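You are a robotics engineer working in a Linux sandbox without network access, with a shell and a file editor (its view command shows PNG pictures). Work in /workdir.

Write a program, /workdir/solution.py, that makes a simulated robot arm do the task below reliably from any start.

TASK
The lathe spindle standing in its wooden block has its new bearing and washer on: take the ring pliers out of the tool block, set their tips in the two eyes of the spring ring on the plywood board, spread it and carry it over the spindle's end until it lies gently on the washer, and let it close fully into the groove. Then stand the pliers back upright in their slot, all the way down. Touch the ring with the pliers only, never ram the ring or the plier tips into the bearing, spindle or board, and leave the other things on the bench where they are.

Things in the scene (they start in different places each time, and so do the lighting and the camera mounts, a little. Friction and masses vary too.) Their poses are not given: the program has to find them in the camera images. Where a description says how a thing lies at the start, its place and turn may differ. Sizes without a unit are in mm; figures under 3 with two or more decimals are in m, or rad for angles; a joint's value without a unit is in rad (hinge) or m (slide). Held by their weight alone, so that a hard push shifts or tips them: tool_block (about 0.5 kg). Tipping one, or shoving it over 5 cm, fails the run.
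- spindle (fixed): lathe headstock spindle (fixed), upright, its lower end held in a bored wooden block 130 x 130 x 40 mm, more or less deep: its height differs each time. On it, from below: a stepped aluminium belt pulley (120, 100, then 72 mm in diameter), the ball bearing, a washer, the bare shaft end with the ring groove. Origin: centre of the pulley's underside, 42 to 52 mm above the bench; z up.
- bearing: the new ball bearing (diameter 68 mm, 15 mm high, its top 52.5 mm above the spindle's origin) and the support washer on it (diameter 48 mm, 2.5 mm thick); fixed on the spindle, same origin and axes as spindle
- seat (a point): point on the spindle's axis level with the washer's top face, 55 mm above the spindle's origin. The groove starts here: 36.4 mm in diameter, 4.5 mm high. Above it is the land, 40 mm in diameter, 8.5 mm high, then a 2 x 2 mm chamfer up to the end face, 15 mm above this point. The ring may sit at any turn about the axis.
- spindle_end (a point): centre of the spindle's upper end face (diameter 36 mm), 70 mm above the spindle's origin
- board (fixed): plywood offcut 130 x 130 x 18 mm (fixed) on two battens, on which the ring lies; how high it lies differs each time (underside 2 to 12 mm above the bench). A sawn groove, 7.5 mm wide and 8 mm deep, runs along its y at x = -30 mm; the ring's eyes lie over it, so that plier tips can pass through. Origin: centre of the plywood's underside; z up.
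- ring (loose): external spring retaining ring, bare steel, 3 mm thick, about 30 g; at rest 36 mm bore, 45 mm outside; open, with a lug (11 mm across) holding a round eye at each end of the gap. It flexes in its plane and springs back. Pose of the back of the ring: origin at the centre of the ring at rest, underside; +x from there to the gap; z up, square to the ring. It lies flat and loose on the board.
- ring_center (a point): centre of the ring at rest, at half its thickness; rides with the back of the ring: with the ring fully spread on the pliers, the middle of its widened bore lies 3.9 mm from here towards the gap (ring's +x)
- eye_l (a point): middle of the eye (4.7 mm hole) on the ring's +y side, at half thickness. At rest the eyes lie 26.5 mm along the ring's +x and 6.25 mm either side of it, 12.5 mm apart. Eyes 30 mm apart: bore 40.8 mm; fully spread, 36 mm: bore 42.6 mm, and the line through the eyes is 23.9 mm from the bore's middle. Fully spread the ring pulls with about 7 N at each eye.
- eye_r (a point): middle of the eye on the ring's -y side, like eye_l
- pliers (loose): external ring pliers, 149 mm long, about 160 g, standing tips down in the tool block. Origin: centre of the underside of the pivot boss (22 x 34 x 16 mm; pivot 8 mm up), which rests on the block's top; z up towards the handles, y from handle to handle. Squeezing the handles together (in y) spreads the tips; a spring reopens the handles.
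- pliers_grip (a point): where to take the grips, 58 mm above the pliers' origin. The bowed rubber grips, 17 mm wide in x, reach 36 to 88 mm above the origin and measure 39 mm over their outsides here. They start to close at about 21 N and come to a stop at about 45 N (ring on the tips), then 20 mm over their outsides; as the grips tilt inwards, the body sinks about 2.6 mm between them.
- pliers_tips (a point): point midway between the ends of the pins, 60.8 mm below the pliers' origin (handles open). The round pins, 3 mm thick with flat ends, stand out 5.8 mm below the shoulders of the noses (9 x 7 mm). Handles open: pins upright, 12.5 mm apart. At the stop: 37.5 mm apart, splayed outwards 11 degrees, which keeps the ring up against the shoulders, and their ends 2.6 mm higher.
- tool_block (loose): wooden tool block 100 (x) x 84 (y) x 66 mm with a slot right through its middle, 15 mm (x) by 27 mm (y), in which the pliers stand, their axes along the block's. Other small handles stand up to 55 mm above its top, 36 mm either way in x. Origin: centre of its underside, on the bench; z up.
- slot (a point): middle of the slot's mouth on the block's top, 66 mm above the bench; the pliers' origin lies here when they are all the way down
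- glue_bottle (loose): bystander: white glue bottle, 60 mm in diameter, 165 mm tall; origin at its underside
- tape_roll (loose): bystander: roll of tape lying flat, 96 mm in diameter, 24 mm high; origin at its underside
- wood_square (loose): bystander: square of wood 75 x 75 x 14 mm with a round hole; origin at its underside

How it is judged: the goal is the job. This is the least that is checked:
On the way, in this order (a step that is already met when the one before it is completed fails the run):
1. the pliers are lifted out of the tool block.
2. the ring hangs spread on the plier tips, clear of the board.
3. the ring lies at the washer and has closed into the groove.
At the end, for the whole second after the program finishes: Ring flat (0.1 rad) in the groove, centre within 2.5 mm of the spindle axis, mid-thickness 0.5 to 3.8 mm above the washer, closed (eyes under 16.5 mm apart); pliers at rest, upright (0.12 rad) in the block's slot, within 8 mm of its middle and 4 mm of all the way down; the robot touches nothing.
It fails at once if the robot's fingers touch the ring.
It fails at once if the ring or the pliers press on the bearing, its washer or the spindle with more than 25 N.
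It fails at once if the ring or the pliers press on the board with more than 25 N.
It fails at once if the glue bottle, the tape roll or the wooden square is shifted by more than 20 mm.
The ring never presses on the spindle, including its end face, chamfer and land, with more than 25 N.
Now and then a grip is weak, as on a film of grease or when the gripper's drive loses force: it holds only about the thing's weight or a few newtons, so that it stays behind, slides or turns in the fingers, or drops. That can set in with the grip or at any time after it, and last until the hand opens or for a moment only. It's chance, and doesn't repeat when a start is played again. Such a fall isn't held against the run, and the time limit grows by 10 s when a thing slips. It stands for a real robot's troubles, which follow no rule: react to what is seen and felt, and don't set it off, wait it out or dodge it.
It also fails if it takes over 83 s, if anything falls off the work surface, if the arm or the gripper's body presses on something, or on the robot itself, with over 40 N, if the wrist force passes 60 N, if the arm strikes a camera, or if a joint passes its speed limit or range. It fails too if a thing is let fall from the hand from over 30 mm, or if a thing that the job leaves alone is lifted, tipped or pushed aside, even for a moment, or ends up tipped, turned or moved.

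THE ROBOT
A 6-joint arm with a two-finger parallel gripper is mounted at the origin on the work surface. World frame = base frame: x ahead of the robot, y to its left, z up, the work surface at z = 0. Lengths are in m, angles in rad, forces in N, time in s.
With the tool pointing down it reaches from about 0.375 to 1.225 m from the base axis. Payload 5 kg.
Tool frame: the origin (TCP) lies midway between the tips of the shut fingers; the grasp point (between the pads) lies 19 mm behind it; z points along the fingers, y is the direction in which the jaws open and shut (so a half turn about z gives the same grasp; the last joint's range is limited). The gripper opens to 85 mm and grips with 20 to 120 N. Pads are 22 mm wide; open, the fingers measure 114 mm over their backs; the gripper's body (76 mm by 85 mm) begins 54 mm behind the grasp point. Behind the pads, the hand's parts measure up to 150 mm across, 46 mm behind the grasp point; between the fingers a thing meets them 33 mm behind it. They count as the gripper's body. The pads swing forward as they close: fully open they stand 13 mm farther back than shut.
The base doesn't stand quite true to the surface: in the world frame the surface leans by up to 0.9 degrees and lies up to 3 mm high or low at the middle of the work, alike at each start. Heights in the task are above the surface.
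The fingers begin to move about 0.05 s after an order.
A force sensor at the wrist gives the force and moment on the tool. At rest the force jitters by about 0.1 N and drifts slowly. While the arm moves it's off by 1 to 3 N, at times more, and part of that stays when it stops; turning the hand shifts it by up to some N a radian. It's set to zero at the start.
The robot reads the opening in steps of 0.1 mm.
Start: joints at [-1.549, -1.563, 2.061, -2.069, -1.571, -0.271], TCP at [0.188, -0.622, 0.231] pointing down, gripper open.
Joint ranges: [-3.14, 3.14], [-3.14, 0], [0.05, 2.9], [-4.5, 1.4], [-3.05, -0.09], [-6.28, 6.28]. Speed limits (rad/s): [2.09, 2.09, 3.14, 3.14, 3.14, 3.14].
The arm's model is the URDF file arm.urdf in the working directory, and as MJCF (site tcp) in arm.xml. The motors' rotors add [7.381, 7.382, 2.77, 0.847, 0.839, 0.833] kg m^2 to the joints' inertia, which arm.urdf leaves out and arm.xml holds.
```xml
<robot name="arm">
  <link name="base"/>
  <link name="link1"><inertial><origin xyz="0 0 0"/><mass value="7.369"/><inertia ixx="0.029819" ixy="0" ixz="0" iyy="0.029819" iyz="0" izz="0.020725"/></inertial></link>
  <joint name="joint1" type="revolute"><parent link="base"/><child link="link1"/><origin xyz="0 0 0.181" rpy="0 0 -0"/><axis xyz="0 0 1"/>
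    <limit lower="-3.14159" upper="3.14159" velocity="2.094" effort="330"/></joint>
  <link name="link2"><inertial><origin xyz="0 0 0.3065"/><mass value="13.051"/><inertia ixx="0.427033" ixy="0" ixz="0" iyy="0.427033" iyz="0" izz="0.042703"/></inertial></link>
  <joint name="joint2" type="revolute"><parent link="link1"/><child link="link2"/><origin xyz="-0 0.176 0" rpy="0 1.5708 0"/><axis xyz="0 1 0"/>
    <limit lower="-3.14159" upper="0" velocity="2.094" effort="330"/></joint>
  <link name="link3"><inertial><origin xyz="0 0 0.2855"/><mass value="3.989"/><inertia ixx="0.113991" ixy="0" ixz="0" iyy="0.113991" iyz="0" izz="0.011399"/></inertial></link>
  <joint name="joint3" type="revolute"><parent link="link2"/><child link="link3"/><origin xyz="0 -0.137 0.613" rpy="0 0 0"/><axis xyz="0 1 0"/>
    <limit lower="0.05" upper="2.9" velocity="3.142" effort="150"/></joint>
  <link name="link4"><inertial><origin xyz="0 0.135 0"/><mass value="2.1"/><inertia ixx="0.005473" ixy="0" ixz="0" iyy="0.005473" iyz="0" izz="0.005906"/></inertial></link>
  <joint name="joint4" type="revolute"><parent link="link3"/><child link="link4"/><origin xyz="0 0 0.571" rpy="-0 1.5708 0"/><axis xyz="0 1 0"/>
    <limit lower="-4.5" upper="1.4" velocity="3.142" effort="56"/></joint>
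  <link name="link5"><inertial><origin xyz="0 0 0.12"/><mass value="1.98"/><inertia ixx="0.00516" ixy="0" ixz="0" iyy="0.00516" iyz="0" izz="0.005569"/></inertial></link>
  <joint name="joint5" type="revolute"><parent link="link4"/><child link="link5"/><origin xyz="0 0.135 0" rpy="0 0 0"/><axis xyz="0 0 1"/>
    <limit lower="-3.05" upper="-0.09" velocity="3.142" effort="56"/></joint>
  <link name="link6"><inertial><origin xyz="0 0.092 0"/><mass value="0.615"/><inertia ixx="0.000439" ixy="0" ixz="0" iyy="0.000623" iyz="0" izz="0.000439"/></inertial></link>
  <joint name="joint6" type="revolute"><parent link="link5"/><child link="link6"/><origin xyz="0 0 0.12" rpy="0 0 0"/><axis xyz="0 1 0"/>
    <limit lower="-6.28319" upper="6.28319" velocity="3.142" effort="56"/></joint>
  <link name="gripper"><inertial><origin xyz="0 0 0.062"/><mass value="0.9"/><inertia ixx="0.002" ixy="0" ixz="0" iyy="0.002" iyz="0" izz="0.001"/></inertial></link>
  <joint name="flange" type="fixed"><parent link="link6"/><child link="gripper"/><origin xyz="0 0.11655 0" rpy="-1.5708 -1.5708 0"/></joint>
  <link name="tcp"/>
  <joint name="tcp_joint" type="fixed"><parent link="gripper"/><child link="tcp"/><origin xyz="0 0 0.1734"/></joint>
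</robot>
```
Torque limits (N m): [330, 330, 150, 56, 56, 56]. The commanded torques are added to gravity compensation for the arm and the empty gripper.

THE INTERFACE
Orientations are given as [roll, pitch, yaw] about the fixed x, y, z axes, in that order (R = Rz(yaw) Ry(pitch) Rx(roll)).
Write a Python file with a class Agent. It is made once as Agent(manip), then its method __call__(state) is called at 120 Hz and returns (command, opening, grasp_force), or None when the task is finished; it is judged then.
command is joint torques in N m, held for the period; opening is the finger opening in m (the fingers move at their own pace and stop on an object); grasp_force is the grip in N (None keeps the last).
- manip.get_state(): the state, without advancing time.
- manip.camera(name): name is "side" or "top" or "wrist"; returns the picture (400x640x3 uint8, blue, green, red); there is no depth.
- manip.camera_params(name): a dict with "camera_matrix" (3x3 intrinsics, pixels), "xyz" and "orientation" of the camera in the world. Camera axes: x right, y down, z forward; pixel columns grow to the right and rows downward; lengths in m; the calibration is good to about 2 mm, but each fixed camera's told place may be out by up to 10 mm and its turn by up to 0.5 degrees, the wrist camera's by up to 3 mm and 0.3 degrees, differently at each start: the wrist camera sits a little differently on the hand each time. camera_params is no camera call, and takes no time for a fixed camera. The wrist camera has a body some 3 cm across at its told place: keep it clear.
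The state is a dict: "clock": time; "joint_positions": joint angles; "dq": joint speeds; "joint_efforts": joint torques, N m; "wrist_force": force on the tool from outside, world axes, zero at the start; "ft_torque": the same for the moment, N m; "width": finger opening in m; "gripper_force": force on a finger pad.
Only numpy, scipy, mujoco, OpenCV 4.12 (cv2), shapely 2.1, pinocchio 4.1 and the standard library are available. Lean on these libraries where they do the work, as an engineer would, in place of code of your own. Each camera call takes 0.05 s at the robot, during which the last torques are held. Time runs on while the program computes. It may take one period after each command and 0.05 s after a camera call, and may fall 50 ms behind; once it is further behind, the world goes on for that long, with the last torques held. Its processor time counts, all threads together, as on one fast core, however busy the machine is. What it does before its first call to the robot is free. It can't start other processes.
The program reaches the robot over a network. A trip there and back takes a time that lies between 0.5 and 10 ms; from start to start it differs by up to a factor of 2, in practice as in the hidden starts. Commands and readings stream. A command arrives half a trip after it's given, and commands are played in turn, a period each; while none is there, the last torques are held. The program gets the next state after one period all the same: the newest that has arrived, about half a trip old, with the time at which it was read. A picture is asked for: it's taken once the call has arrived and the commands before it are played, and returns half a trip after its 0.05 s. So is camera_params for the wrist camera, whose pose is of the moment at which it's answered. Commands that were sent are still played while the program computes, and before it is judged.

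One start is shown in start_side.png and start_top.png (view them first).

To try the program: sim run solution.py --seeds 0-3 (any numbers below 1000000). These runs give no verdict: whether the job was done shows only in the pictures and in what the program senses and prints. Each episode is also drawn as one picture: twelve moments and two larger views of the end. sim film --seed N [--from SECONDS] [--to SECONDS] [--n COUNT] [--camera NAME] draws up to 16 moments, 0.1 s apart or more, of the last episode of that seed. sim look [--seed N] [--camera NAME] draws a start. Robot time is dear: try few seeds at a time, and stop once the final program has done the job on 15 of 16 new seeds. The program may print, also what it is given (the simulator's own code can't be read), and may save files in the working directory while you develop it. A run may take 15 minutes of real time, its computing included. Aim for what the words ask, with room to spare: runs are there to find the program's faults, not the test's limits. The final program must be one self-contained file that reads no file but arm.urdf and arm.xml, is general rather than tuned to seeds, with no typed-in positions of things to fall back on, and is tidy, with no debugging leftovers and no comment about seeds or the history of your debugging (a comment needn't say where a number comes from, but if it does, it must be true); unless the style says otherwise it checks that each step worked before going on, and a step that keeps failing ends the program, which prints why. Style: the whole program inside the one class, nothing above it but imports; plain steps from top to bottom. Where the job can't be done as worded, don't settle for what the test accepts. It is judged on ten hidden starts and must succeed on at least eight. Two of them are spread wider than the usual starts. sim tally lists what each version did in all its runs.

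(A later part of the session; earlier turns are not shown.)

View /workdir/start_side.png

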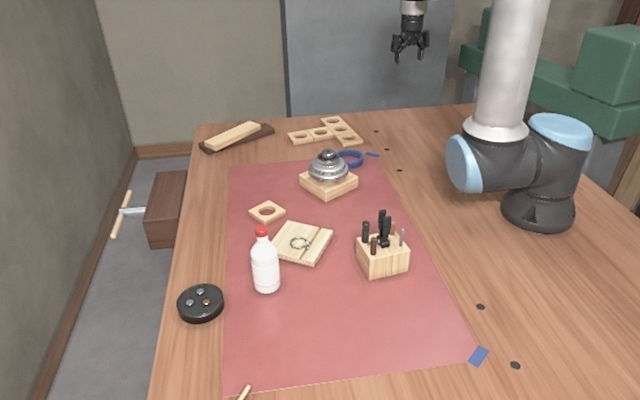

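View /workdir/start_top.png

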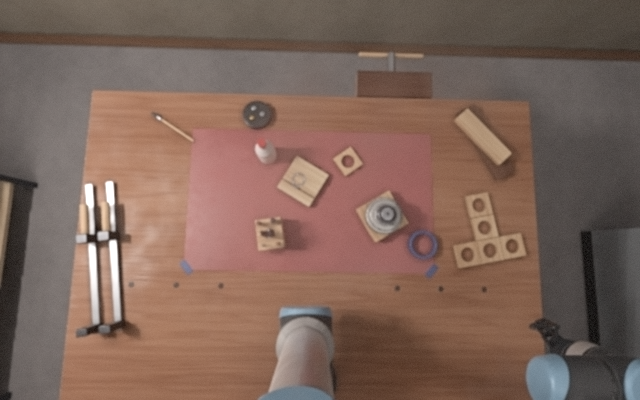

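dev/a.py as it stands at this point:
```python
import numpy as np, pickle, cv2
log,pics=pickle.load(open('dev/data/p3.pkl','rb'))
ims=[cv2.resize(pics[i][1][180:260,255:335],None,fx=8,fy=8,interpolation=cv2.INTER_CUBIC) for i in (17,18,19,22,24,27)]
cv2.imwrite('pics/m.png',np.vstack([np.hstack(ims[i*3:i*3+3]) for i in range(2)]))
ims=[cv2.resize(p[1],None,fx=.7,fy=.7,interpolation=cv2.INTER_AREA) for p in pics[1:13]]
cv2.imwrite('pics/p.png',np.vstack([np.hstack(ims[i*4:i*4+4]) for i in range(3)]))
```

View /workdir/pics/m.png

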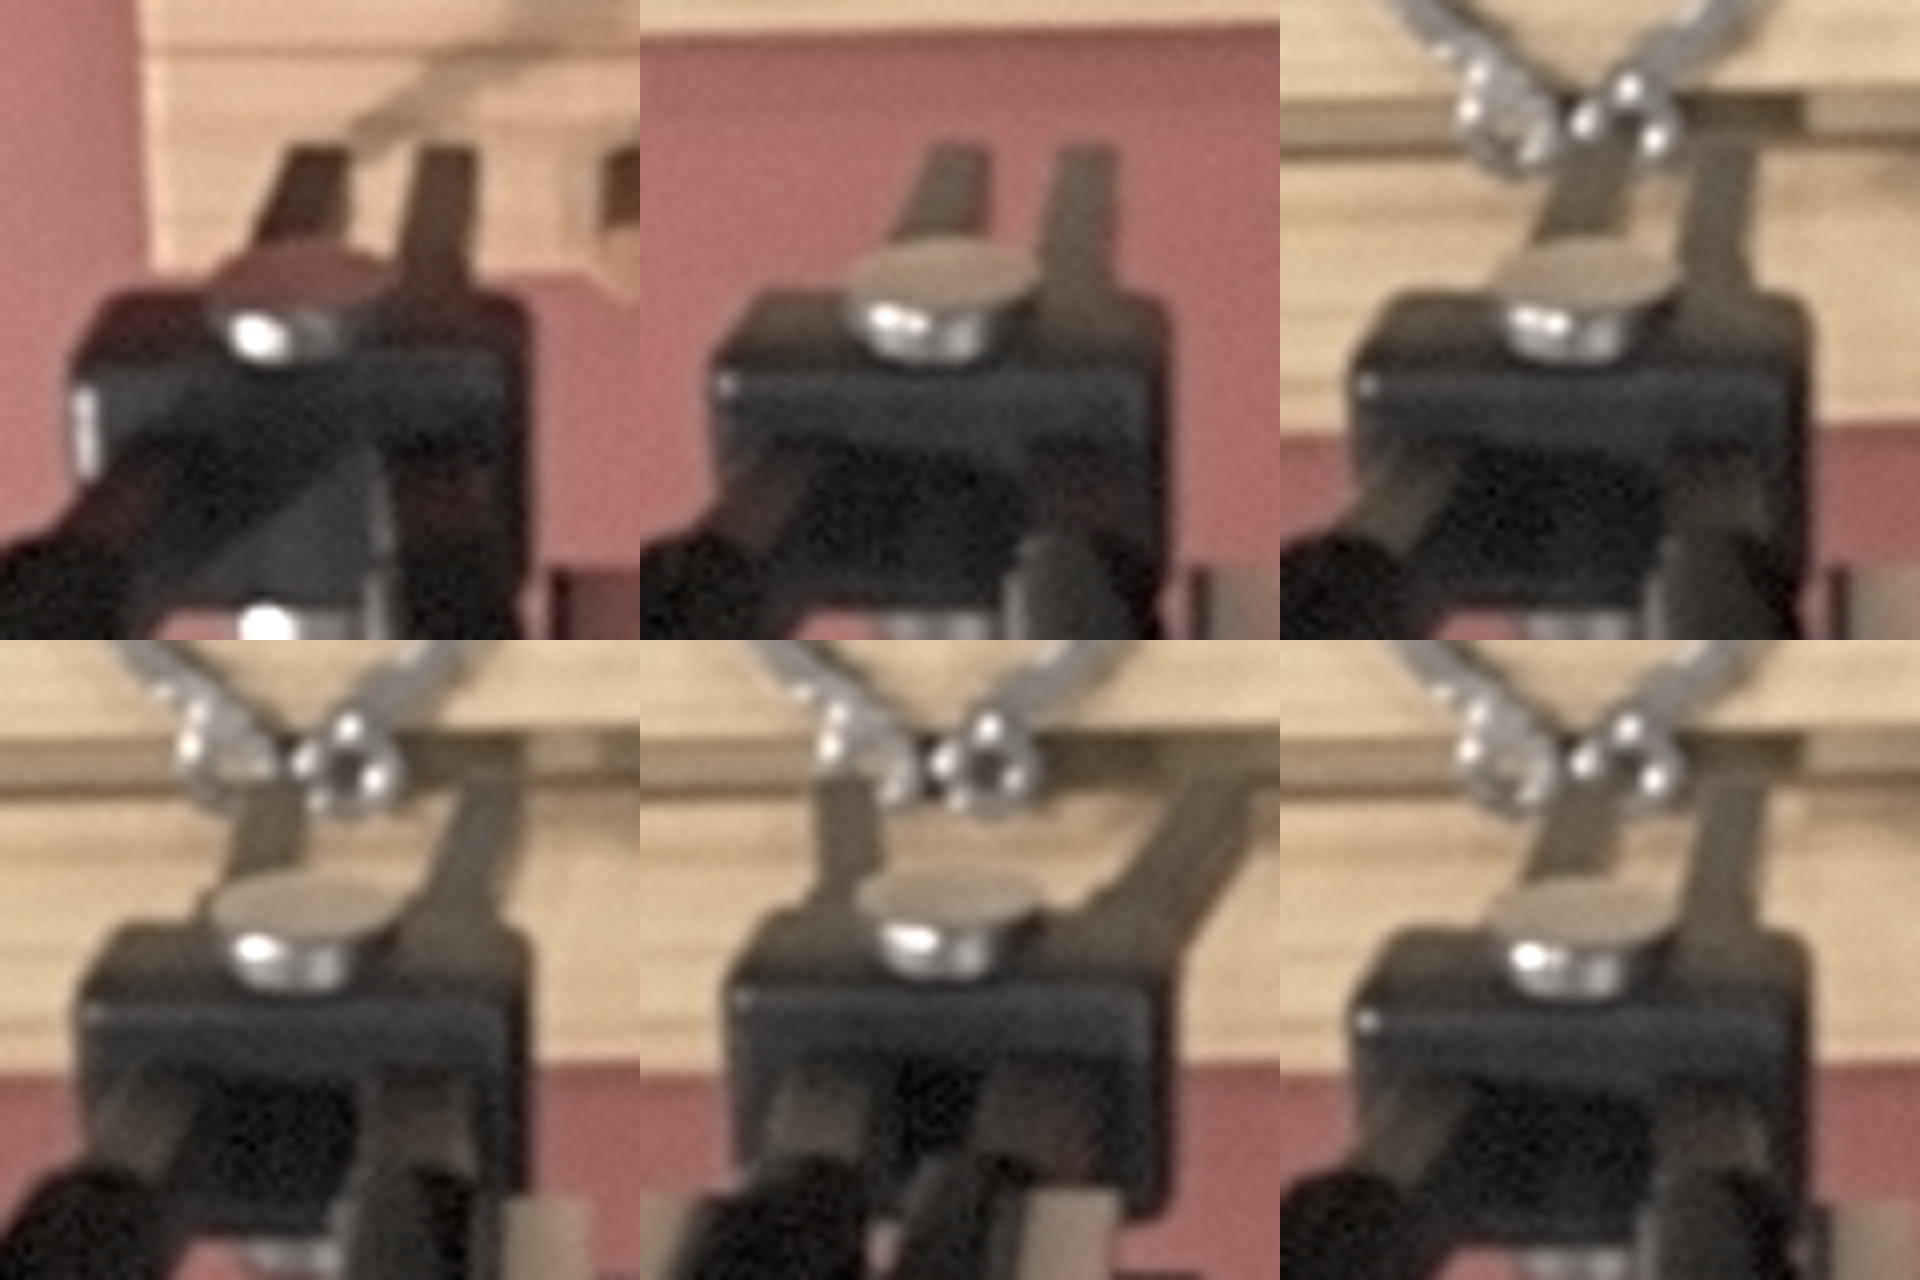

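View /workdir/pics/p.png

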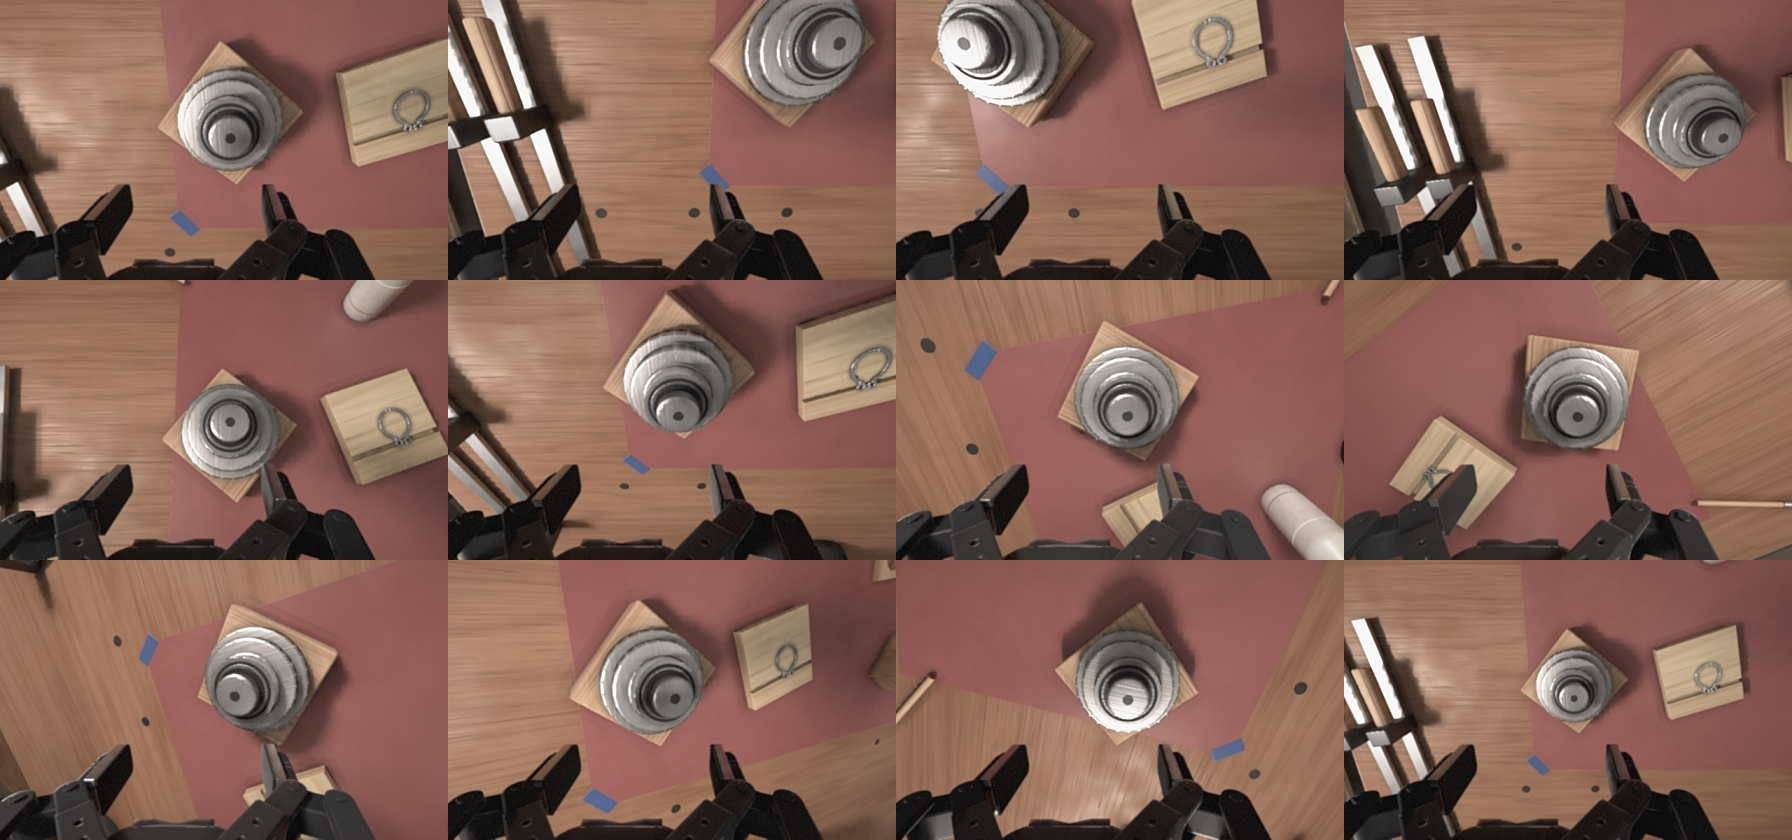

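```bash
cd /workdir; cat > dev/cal.py <<'E'
import numpy as np, pickle, cv2, mujoco
from scipy.spatial.transform import Rotation as Ro
from scipy.optimize import least_squares
from scipy.ndimage import map_coordinates
np.set_printoptions(precision=3,suppress=True,linewidth=200)
log,pics=pickle.load(open('dev/data/p3.pkl','rb'))
m=mujoco.MjModel.from_xml_path('arm.xml'); d=mujoco.MjData(m)
def fk(q):
    d.qpos[:]=q; mujoco.mj_forward(m,d); return d.site_xpos[0].copy(),d.site_xmat[0].reshape(3,3).copy()
K=pics[0][4]['camera_matrix']
t0=np.array([.08073,.02397,-.14338]);R0=Ro.from_rotvec([-0.25018,-0.25031,1.55598]).as_matrix()
def proj(P,q,x,k=(0,0,0,0)):
    p,R=fk(q); Rc=R@R0@Ro.from_rotvec(x[3:6]).as_matrix(); c=p+R@(t0+x[:3]); X=(P-c)@Rc; n=X[...,:2]/X[...,2:]
    n=n*(1+k[0]*(n**2).sum(-1,keepdims=True)); return n*K[0,0]*(1+k[1])+K[:2,2]+np.array(k[2:4])*100
obs=[]
for tag,im,q,w,c in pics[:13]:
    g=im.astype(float).mean(2); uv=proj(np.array([.5435,.344,.119]),q,np.zeros(6))
    D=cv2.GaussianBlur(g,(0,0),8)-cv2.GaussianBlur(g,(0,0),3); u,v=uv.round().astype(int); S=D[v-9:v+10,u-9:u+10]; j,i=np.unravel_index(S.argmax(),S.shape); c=np.array([u-9+i,v-9+j],float)
    for it in range(3):
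        a=np.arange(32)*np.pi/16; r=np.arange(2,13,.1); n=np.c_[np.cos(a),np.sin(a)]; P=c+r[None,:,None]*n[:,None]
        G=map_coordinates(g,[P[...,1],P[...,0]],order=3); G=np.gradient(G,axis=1); rr=r[G.argmax(1)]
        E=cv2.fitEllipse((c+rr[:,None]*n).astype(np.float32)); c=np.array(E[0])
    obs.append((q,c)); print(uv,c,E[1])
for use in ([0,0,0,0],[1,0,0,0],[1,1,0,0],[1,1,1,1]):
    f=lambda x: np.r_[np.concatenate([proj(x[6:9],q,x,x[9:]*use)-c for q,c in obs]),x[9:]*1e-3]
    s=least_squares(f,np.r_[np.zeros(6),.5435,.344,.119,0,0,0,0],x_scale=1e-3); print(use,s.x*1e3,'rms',s.fun[:-4].std()); print(s.fun[:-4])
E
python3 dev/cal.py
```

```text
[328.814 197.452] [328.234 197.512] (9.400003433227539, 9.640766143798828)
[328.77  197.536] [328.661 197.226] (14.182575225830078, 14.852113723754883)
[567.844  58.134] [558.931  61.716] (16.036483764648438, 20.25023651123047)
[89.839 57.875] [96.448 62.09 ] (15.794269561767578, 20.2000732421875)
[548.078 197.676] [541.429 196.814] (12.365792274475098, 14.970430374145508)
[328.712 197.723] [328.504 202.539] (13.22542953491211, 13.732233047485352)
[328.787 197.548] [328.524 194.206] (12.493975639343262, 14.723058700561523)
[328.696 197.46 ] [330.411 194.299] (14.135958671569824, 15.538521766662598)
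[328.837 197.626] [333.538 195.269] (14.051271438598633, 15.482972145080566)
[328.744 197.518] [334.837 194.546] (13.521086692810059, 14.672297477722168)
[328.858 197.419] [324.224 197.951] (13.359360694885254, 15.39957332611084)
[328.79  197.635] [330.942 199.573] (14.475876808166504, 15.009317398071289)
[328.758 197.515] [328.265 197.383] (9.169245719909668, 9.631616592407227)
[0, 0, 0, 0] [  1.019  -2.514   1.743   1.766   4.319   3.038 543.276 345.759 111.651   0.      0.      0.      0.   ] rms 0.09700234317098304
[-0.017 -0.098 -0.102 -0.028  0.003  0.19  -0.057  0.125  0.167 -0.043 -0.092  0.103  0.048 -0.123  0.013 -0.038  0.021  0.036 -0.04  -0.003  0.146 -0.237 -0.012 -0.014 -0.104  0.094]
[1, 0, 0, 0] [  1.414  -2.432   0.339   2.135   3.838   3.006 543.275 345.775 111.606  12.63    0.      0.      0.   ] rms 0.08627493466731319
[ 0.031 -0.06  -0.108 -0.026  0.092  0.114 -0.049  0.121 -0.004 -0.025 -0.083  0.111  0.042 -0.118  0.011 -0.039  0.022  0.037 -0.048 -0.005  0.144 -0.235 -0.016 -0.008 -0.055  0.132]
[1, 1, 0, 0] [  34.688   -3.308  -99.298    2.276    3.507    2.804  543.197  346.388  109.191 1528.856  133.329    0.       0.   ] rms 0.0793671714962085
[ 0.098 -0.084 -0.111 -0.008  0.01   0.08  -0.048  0.018 -0.    -0.048 -0.047  0.176  0.035 -0.073  0.036 -0.016  0.027  0.023 -0.08   0.002  0.166 -0.192 -0.012 -0.003  0.021  0.098]
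[1, 1, 1, 1] [  7.374  -2.431 -17.163 -48.897   4.226   3.057 543.256 345.789 111.588   6.734  83.254   2.9   175.022] rms 0.07390577181262326
[ 0.058 -0.112 -0.11   0.031  0.013  0.019 -0.002  0.003 -0.002 -0.031 -0.075  0.169  0.039 -0.063 -0.009 -0.017  0.025  0.037 -0.075  0.018  0.152 -0.176  0.016  0.04  -0.03   0.081]
```

```bash
cd /workdir; cat > dev/topdet.py <<'E'
import numpy as np, cv2, time
from scipy.spatial.transform import Rotation as Ro
K=np.array([[353.88,0,321.38],[0,353.88,200.37],[0,0,1]]); C=np.array([.42,-.02,1.235]); R=Ro.from_euler('xyz',[-2.983,0,-1.58]).as_matrix()
def proj(P):
    X=(P-C)@R; return X[...,:2]/X[...,2:]*K[0,0]+K[:2,2]
step=.004
xs=np.arange(.25,.95,step); ys=np.arange(-.62,.62,step)
def rect(im,z):
    P=np.stack(np.broadcast_arrays(xs[:,None],ys[None],z),-1); return cv2.remap(im,proj(P).astype(np.float32),None,cv2.INTER_LINEAR),P
def band(f,r0,r1):
    g=np.arange(-int(r1/step),int(r1/step)+1)*step; r=np.hypot(g[:,None],g); k=((r>=r0)&(r<=r1)).astype(np.float32); return cv2.filter2D(f,-1,k/k.sum())
out=[]
for s in range(40):
    im=cv2.imread(f'dev/top/{s}.png'); 
    f,P=rect(cv2.GaussianBlur(im.astype(np.float32),(0,0),.7),.06)
    l=np.log(f+8); red=l[...,2]-l[...,1]; yel=l[...,1]-l[...,0]; lum=f.mean(2)/np.median(f.mean(2))
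    wood=np.clip((yel-red+.15)/.3,0,1); grey=np.clip(1.5-np.hypot(red,yel)/.15,0,1); dark=np.clip((.75-lum)/.3,0,1)
    metal=grey*(1-dark)
    sc=[band(metal,0,.055)-band(metal,.075,.1), band(wood*(1-dark),0,.06)-.5*band(wood,.095,.11), band(dark*np.clip((.35-red)/.15,0,1),0,.02)*band(wood*(1-grey),.025,.045)]
    free=np.ones(P.shape[:2]); free[(P[...,0]<.33)|(P[...,0]>.85)|(abs(P[...,1])>.53)]=0; txt=[]
    for S,col in zip(sc,[(255,0,0),(0,255,0),(0,0,255)]):
        i=np.unravel_index((S*free).argmax(),S.shape); free*=np.linalg.norm(P-P[i],axis=2)>.1
        txt.append('%.2f/%.2f (%.2f %.2f)'%(S[i],(S*free).max(),*P[i][:2])); cv2.circle(im,proj(P[i]).round().astype(int),6,col,2)
    print(s,txt); out.append(im[90:310,140:500])
cv2.imwrite('pics/m.png',np.vstack([np.hstack(out[i*5:i*5+5]) for i in range(8)]))
E
python3 dev/topdet.py
```

View /workdir/pics/m.png

```text
0 ['0.96/0.22 (0.55 0.36)', '0.68/0.30 (0.55 0.14)', '0.17/0.04 (0.52 -0.23)']
1 ['0.96/0.48 (0.61 0.00)', '0.83/0.37 (0.59 0.26)', '0.29/0.05 (0.63 -0.18)']
2 ['0.97/0.20 (0.45 -0.33)', '0.69/0.34 (0.60 0.02)', '0.20/0.07 (0.58 0.23)']
3 ['0.96/0.21 (0.51 0.04)', '0.67/0.40 (0.51 0.26)', '0.20/0.07 (0.56 -0.24)']
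4 ['0.95/0.21 (0.63 -0.24)', '0.77/0.31 (0.51 -0.09)', '0.22/0.08 (0.65 0.16)']
5 ['0.93/0.20 (0.41 0.37)', '0.63/0.36 (0.52 -0.30)', '0.27/0.12 (0.59 -0.07)']
6 ['0.93/0.17 (0.61 0.29)', '0.56/0.28 (0.60 -0.25)', '0.09/0.07 (0.49 0.12)']
7 ['0.94/0.21 (0.64 0.13)', '0.53/0.33 (0.46 0.06)', '0.17/0.03 (0.56 -0.14)']
8 ['0.99/0.20 (0.48 -0.19)', '0.69/0.31 (0.49 0.25)', '0.21/0.05 (0.65 0.13)']
9 ['0.91/0.33 (0.52 0.26)', '0.77/0.27 (0.63 -0.03)', '0.21/0.07 (0.65 -0.30)']
10 ['0.97/0.18 (0.56 0.31)', '0.62/0.32 (0.60 -0.10)', '0.18/0.02 (0.57 -0.33)']
11 ['0.96/0.26 (0.56 -0.28)', '0.65/0.33 (0.51 0.34)', '0.15/0.09 (0.47 0.02)']
12 ['0.97/0.26 (0.65 0.30)', '0.77/0.29 (0.54 0.01)', '0.24/0.04 (0.44 -0.13)']
13 ['0.99/0.26 (0.51 0.30)', '0.54/0.33 (0.57 0.05)', '0.19/0.03 (0.58 -0.16)']
14 ['0.95/0.26 (0.67 0.00)', '0.65/0.33 (0.61 0.20)', '0.27/0.08 (0.52 -0.32)']
15 ['0.95/0.21 (0.61 -0.26)', '0.59/0.31 (0.62 0.24)', '0.14/0.02 (0.55 0.06)']
16 ['0.96/0.52 (0.56 0.29)', '0.74/0.37 (0.60 -0.04)', '0.38/0.03 (0.44 -0.22)']
17 ['0.96/0.19 (0.63 -0.28)', '0.62/0.31 (0.55 0.19)', '0.12/0.06 (0.49 0.01)']
18 ['0.94/0.17 (0.66 -0.18)', '0.61/0.41 (0.51 0.29)', '0.37/0.08 (0.60 0.04)']
19 ['0.97/0.19 (0.43 -0.07)', '0.75/0.31 (0.53 0.17)', '0.22/0.05 (0.61 -0.20)']
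20 ['0.99/0.21 (0.44 -0.10)', '0.66/0.32 (0.56 0.27)', '0.18/0.02 (0.49 0.06)']
21 ['0.96/0.16 (0.56 0.36)', '0.78/0.29 (0.59 -0.31)', '0.12/0.05 (0.66 0.12)']
22 ['0.97/0.28 (0.53 0.23)', '0.68/0.34 (0.58 -0.22)', '0.19/0.03 (0.61 0.09)']
23 ['0.97/0.17 (0.66 -0.17)', '0.77/0.37 (0.54 0.01)', '0.23/0.05 (0.51 0.35)']
24 ['0.95/0.19 (0.47 -0.29)', '0.66/0.37 (0.49 0.09)', '0.19/0.06 (0.51 0.33)']
25 ['0.89/0.26 (0.43 0.32)', '0.56/0.25 (0.49 0.06)', '0.11/0.03 (0.57 -0.21)']
26 ['0.94/0.17 (0.63 -0.06)', '0.51/0.32 (0.52 0.15)', '0.19/0.11 (0.45 -0.37)']
27 ['0.98/0.25 (0.61 -0.34)', '0.65/0.34 (0.68 0.08)', '0.21/0.03 (0.54 0.30)']
28 ['0.97/0.23 (0.42 0.06)', '0.69/0.38 (0.61 0.14)', '0.24/0.08 (0.69 -0.19)']
29 ['0.99/0.19 (0.59 -0.33)', '0.73/0.34 (0.60 -0.04)', '0.20/0.08 (0.54 0.14)']
30 ['0.93/0.46 (0.45 0.36)', '0.70/0.35 (0.61 -0.16)', '0.25/0.02 (0.60 0.08)']
31 ['0.96/0.21 (0.66 0.18)', '0.55/0.41 (0.65 -0.11)', '0.23/0.08 (0.55 -0.28)']
32 ['0.95/0.22 (0.64 -0.28)', '0.62/0.37 (0.56 0.35)', '0.27/0.04 (0.64 0.14)']
33 ['0.99/0.24 (0.47 0.30)', '0.78/0.40 (0.59 0.01)', '0.34/0.02 (0.63 -0.33)']
34 ['0.98/0.17 (0.59 -0.24)', '0.49/0.31 (0.46 0.34)', '0.07/0.03 (0.51 0.04)']
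35 ['0.97/0.16 (0.59 0.18)', '0.61/0.30 (0.49 -0.32)', '0.18/0.07 (0.59 -0.12)']
36 ['0.97/0.15 (0.55 0.03)', '0.59/0.31 (0.61 -0.21)', '0.14/0.02 (0.45 0.18)']
37 ['0.97/0.23 (0.55 -0.17)', '0.60/0.37 (0.47 0.04)', '0.24/0.10 (0.39 0.20)']
38 ['0.96/0.13 (0.50 -0.34)', '0.75/0.34 (0.46 0.15)', '0.19/0.03 (0.62 0.04)']
39 ['0.96/0.17 (0.66 -0.06)', '0.62/0.31 (0.60 -0.27)', '0.21/0.06 (0.61 0.16)']
```

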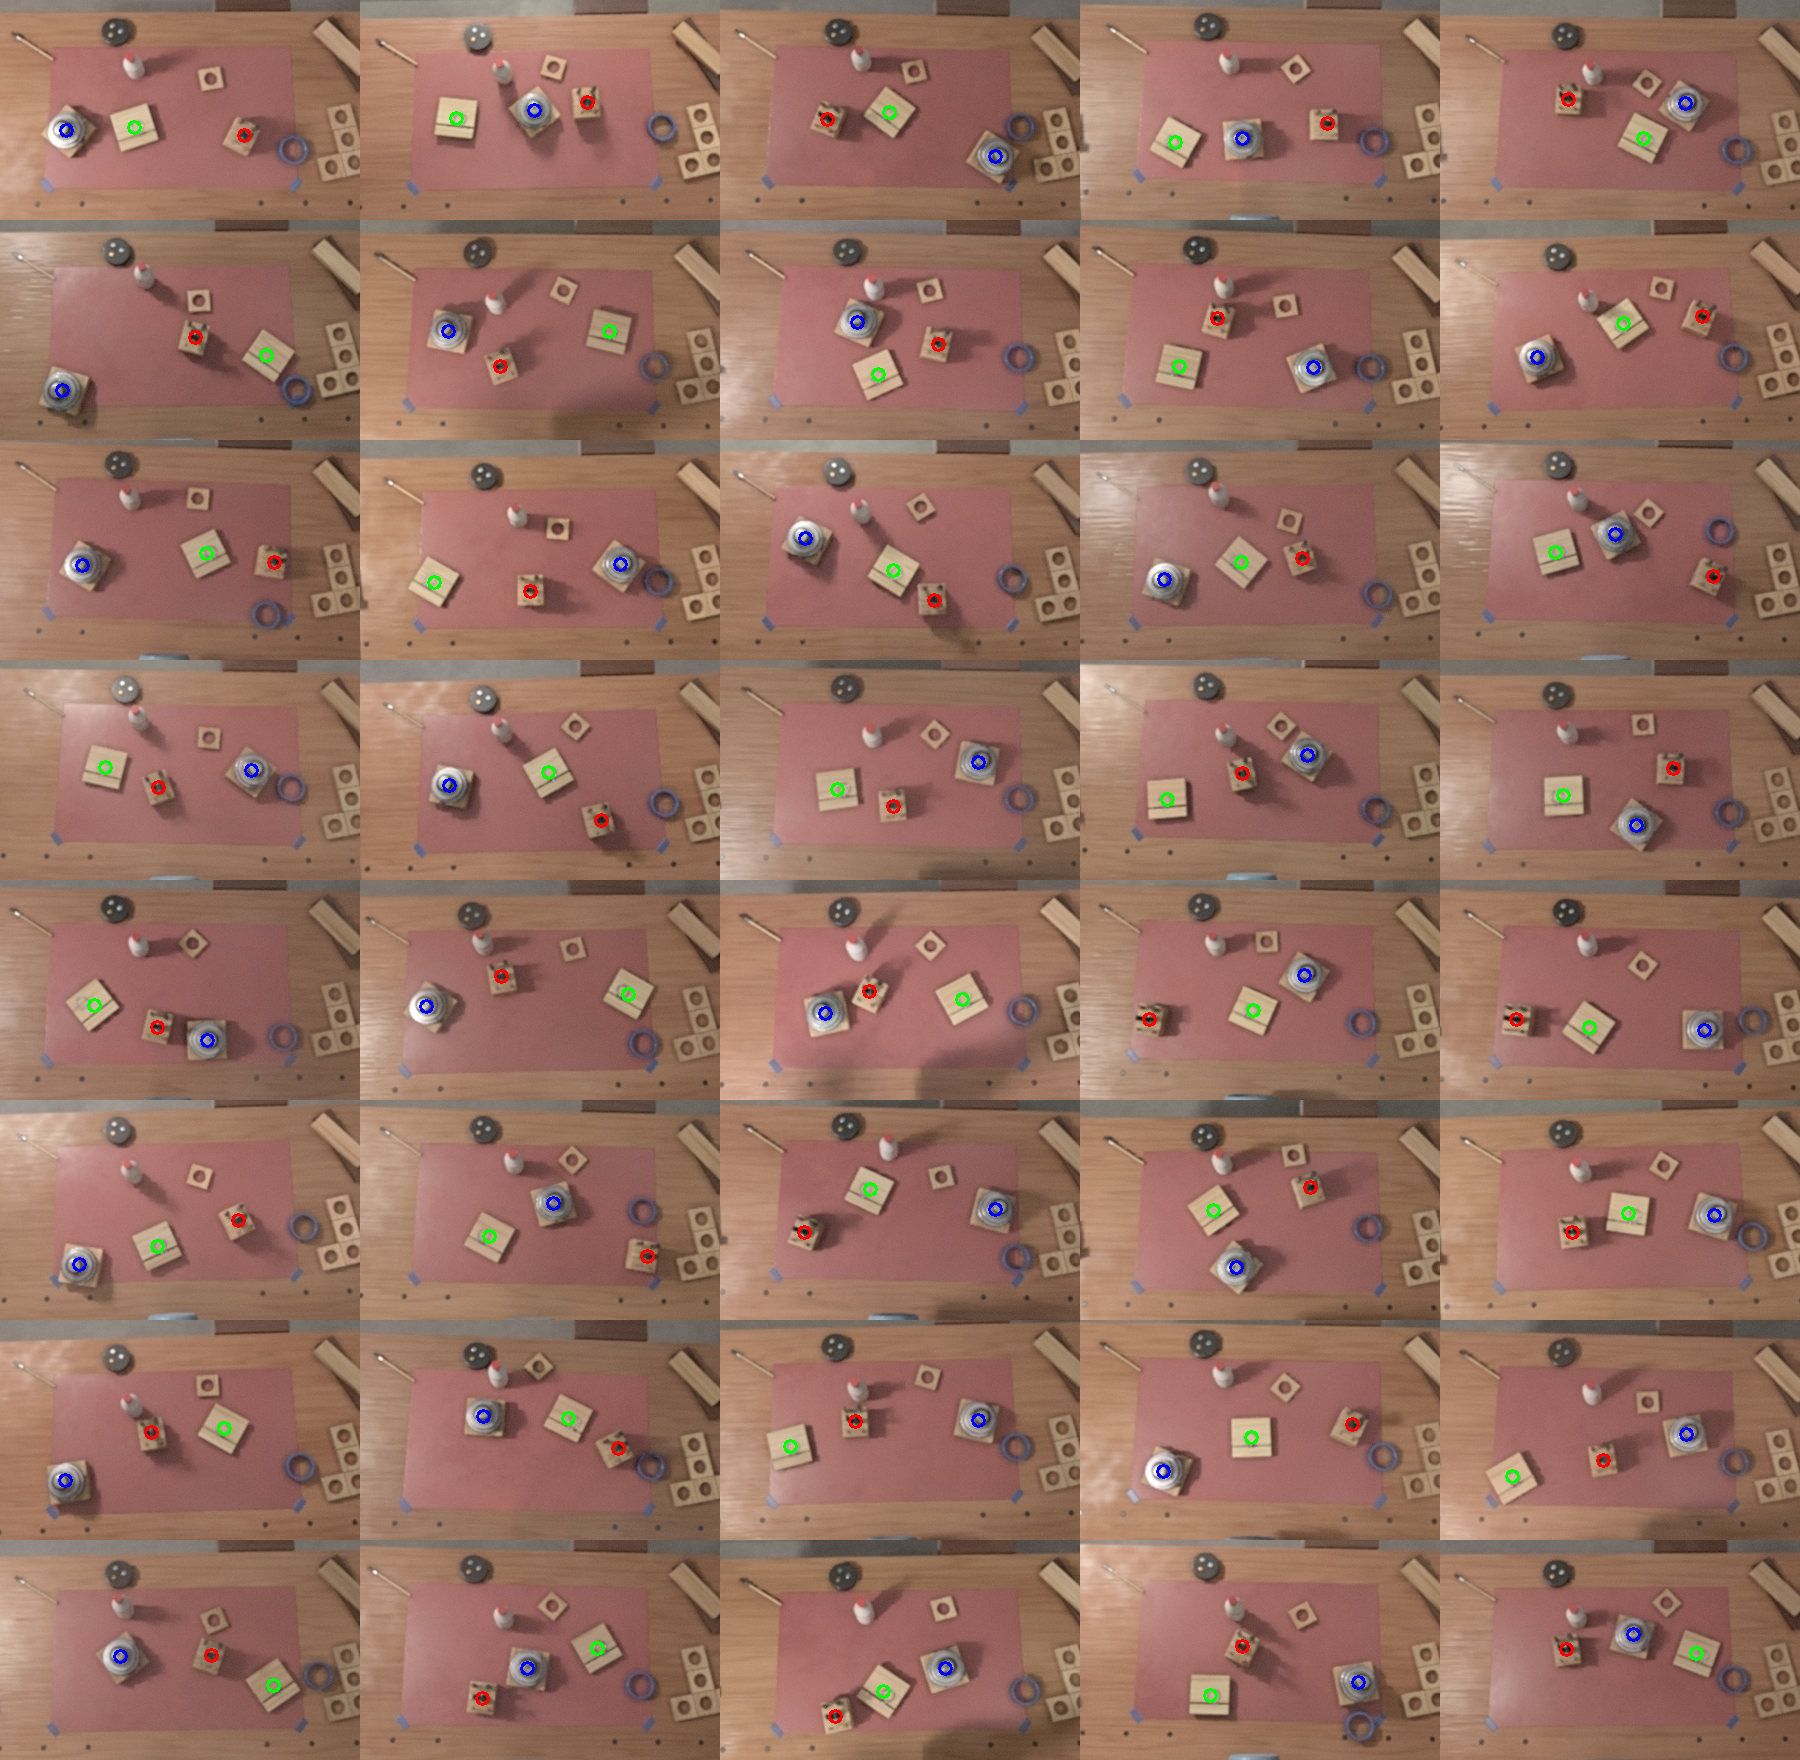

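```bash
cd /workdir; cat > dev/a.py <<'E'
exec(open('dev/cal.py').read().split('obs=[]')[0])
x=np.array([1.019,-2.514,1.743,1.766,4.319,3.038])*1e-3
log,p1=pickle.load(open('dev/data/p1.pkl','rb'))
g=np.arange(-.036,.036,.00015); yaw=np.pi+.33; c,s_=np.cos(yaw),np.sin(yaw)
out=[];o2=[]
for i in (5,6,7):
    X,Y=np.meshgrid(g+.003,g); P=np.stack([.5535+c*X-s_*Y,.1185+s_*X+c*Y,0*X+.0265],-1)
    im=cv2.remap(p1[i][1],proj(P,p1[i][2],x).astype(np.float32),None,cv2.INTER_CUBIC)
    f=im.astype(float)+8; yel=np.log(f[...,1]*f[...,2])/2-np.log(f[...,0])
    y=cv2.cvtColor(np.clip(yel*500,0,255).astype(np.uint8),cv2.COLOR_GRAY2BGR)
    for I in (im,y):
        for cx,cy,r in [(0,0,18),(0,0,22.5),(26.5,6.25,5.5),(26.5,-6.25,5.5),(26.5,6.25,2.35),(26.5,-6.25,2.35)]:
            cv2.circle(I,(int((cx+33)/.15),int((cy+36)/.15)),int(r/.15),(0,0,255),1)
    out.append(np.vstack([im,y]))
cv2.imwrite('pics/m.png',np.hstack(out))
E
python3 dev/a.py
```

View /workdir/pics/m.png

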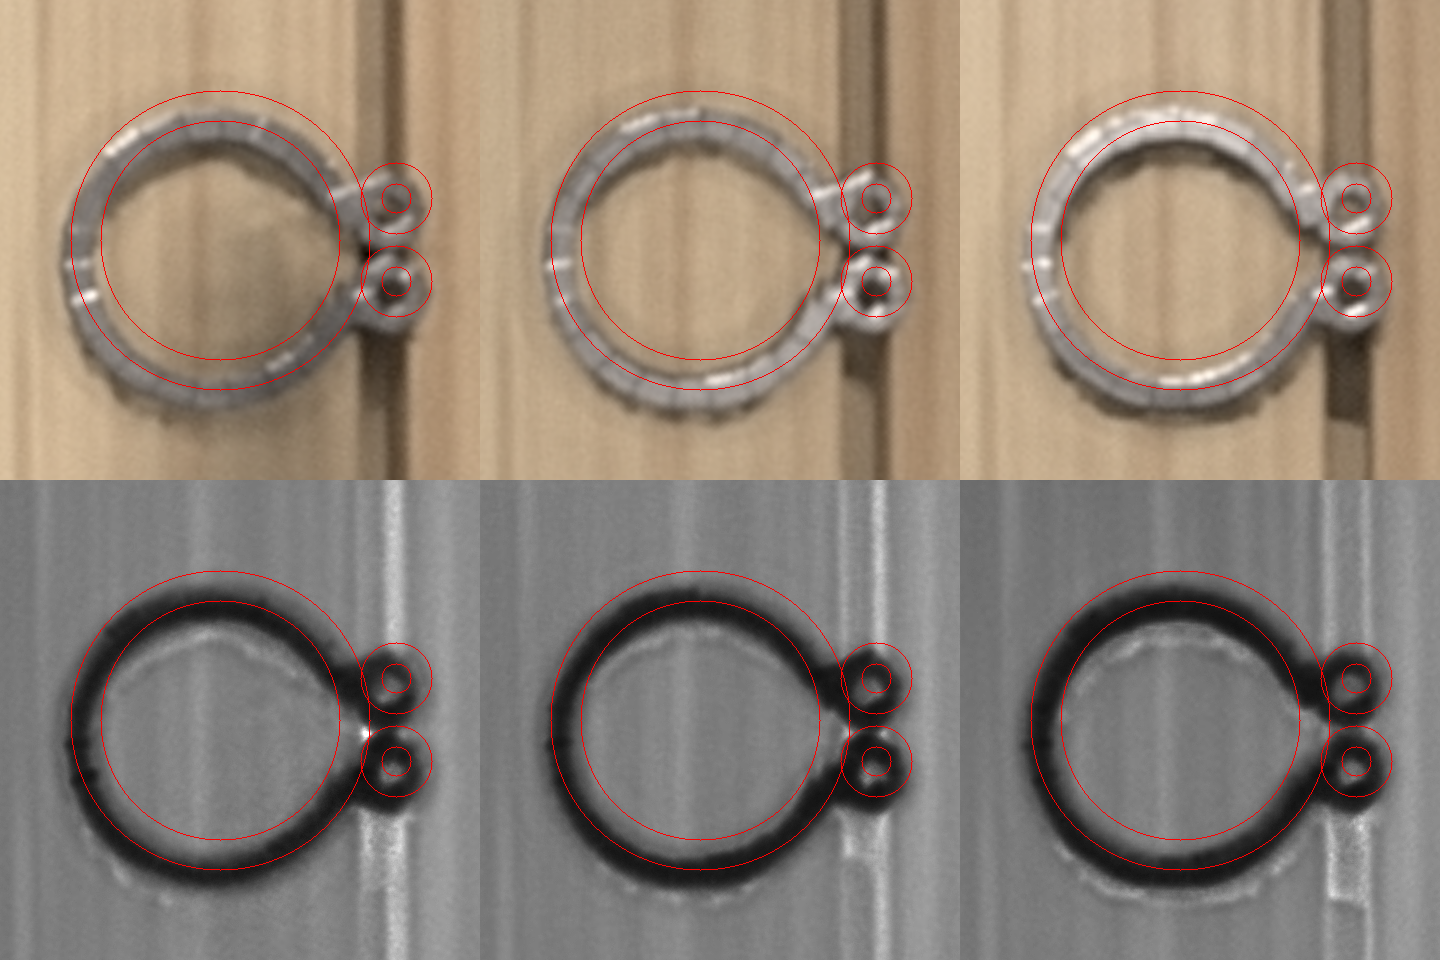

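```bash
cd /workdir; cat > dev/a.py <<'E'
import numpy as np
from scipy.spatial.transform import Rotation as Ro
np.set_printoptions(precision=2,suppress=True,linewidth=200)
t0=np.array([.08073,.02397,-.14338]);R0=Ro.from_rotvec([-0.25018,-0.25031,1.55598]).as_matrix()
def pose(yaw,tilt,roll,aim):
    R=Ro.from_euler('z',yaw).as_matrix()@np.diag([1.,-1,-1])@Ro.from_euler('yx',[tilt,roll]).as_matrix()
    return -R@np.array(aim),R
def proj(x,p,R):
    X=(x[6:]-p-R@(t0+x[:3]))@(R@R0@Ro.from_rotvec(x[3:6]).as_matrix()); return X[:2]/X[2]*321
def ev(V):
    V=[pose(*v) for v in V]; f=lambda x:np.concatenate([proj(x,*v) for v in V])
    J=np.array([(f(e*1e-6)-f(e*0))/1e-6 for e in np.eye(9)]).T
    C=np.linalg.inv(J.T@J/.12**2+np.diag([1/.002**2]*3+[1/.004**2]*3+[0]*3))
    g=lambda x:proj(np.r_[x[:6],0,0,.1],np.zeros(3),np.eye(3))*.8e-3
    G=np.array([(g(e*1e-6)-g(e*0))/1e-6 for e in np.eye(9)]).T
    print(np.sqrt(np.diag(C))*1e3,np.sqrt(np.diag(G@C@G.T))*1e3,'tcp z',np.array([v[0][2] for v in V])+.117, f(np.zeros(9)).round())
c=(.01,.0,.08)
ev([(0,0,0,(.08,.024,.12)),(0,0,.4,c),(0,0,-.4,c),(1.2,0,0,c),(-1.2,0,0,c)])
ev([(-1.2,0,0,(.08,.024,.12)),(-1.2,0,.4,c),(0,0,-.45,c),(0,0,0,(.08,.12,.08)),(1.2,0,-.4,c),(1.2,0,0,(.08,-.08,.08))])
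ev([(-1.2,0,0,(.08,.024,.12)),(-1.,0,.4,c),(-.5,0,0,(.08,.12,.08)),(0,-.35,0,c),(.5,0,0,(.08,-.08,.08)),(1.,0,-.4,c)])
ev([(-1.2,0,0,(.08,.024,.12)),(-1.,0,-.4,c),(-.5,0,0,(.08,.12,.08)),(0,-.35,0,c),(.5,0,0,(.08,-.08,.08)),(1.,0,.4,c)])
ev([(-1.2,0,0,(.08,.024,.12)),(-1.2,0,0,c),(-.6,0,-.45,(.06,-.06,.08)),(0,-.3,0,(0,0,.16)),(.6,0,.45,(.06,.1,.08)),(1.2,0,0,c)])
ev([(-1.2,0,0,(.08,.024,.12)),(-1.2,0,0,c),(-.6,0,.45,(.06,-.06,.08)),(0,-.3,0,(0,0,.16)),(.6,0,-.45,(.06,.1,.08)),(1.2,0,0,c)])
E
python3 dev/a.py
```

```text
[0.92 0.85 0.37 3.5  3.58 1.41 0.06 0.06 0.16] [0.1  0.11] tcp z [0.24 0.19 0.19 0.2  0.2 ] [   0. -105.  -33.   -4.  -33.   -4.  -33.   -4.  -33.   -4.]
[0.59 0.49 0.22 2.47 1.98 0.57 0.06 0.06 0.16] [0.06 0.11] tcp z [0.24 0.19 0.19 0.2  0.19 0.2 ] [   0. -105.  -33.   -4.  -33.   -4.  145. -105.  -33.   -4. -157. -105.]
[0.58 0.44 0.29 2.34 1.8  0.58 0.09 0.07 0.19] [0.08 0.13] tcp z [0.24 0.19 0.2  0.2  0.2  0.19] [   0. -105.  -33.   -4.  145. -105.  -33.   -4. -157. -105.  -33.   -4.]
[0.61 0.44 0.2  2.47 1.81 0.59 0.09 0.06 0.21] [0.08 0.09] tcp z [0.24 0.19 0.2  0.2  0.2  0.19] [   0. -105.  -33.   -4.  145. -105.  -33.   -4. -157. -105.  -33.   -4.]
[0.35 0.38 0.16 1.52 1.47 0.77 0.06 0.06 0.26] [0.06 0.08] tcp z [0.24 0.2  0.22 0.27 0.23 0.2 ] [   0. -105.  -33.   -4. -123.  -74.  -25.  -19.  112.  -74.  -33.   -4.]
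[0.35 0.38 0.56 1.36 1.48 0.72 0.05 0.05 0.3 ] [0.06 0.16] tcp z [0.24 0.2  0.16 0.27 0.15 0.2 ] [   0. -105.  -33.   -4. -123.  -74.  -25.  -19.  112.  -74.  -33.   -4.]
```

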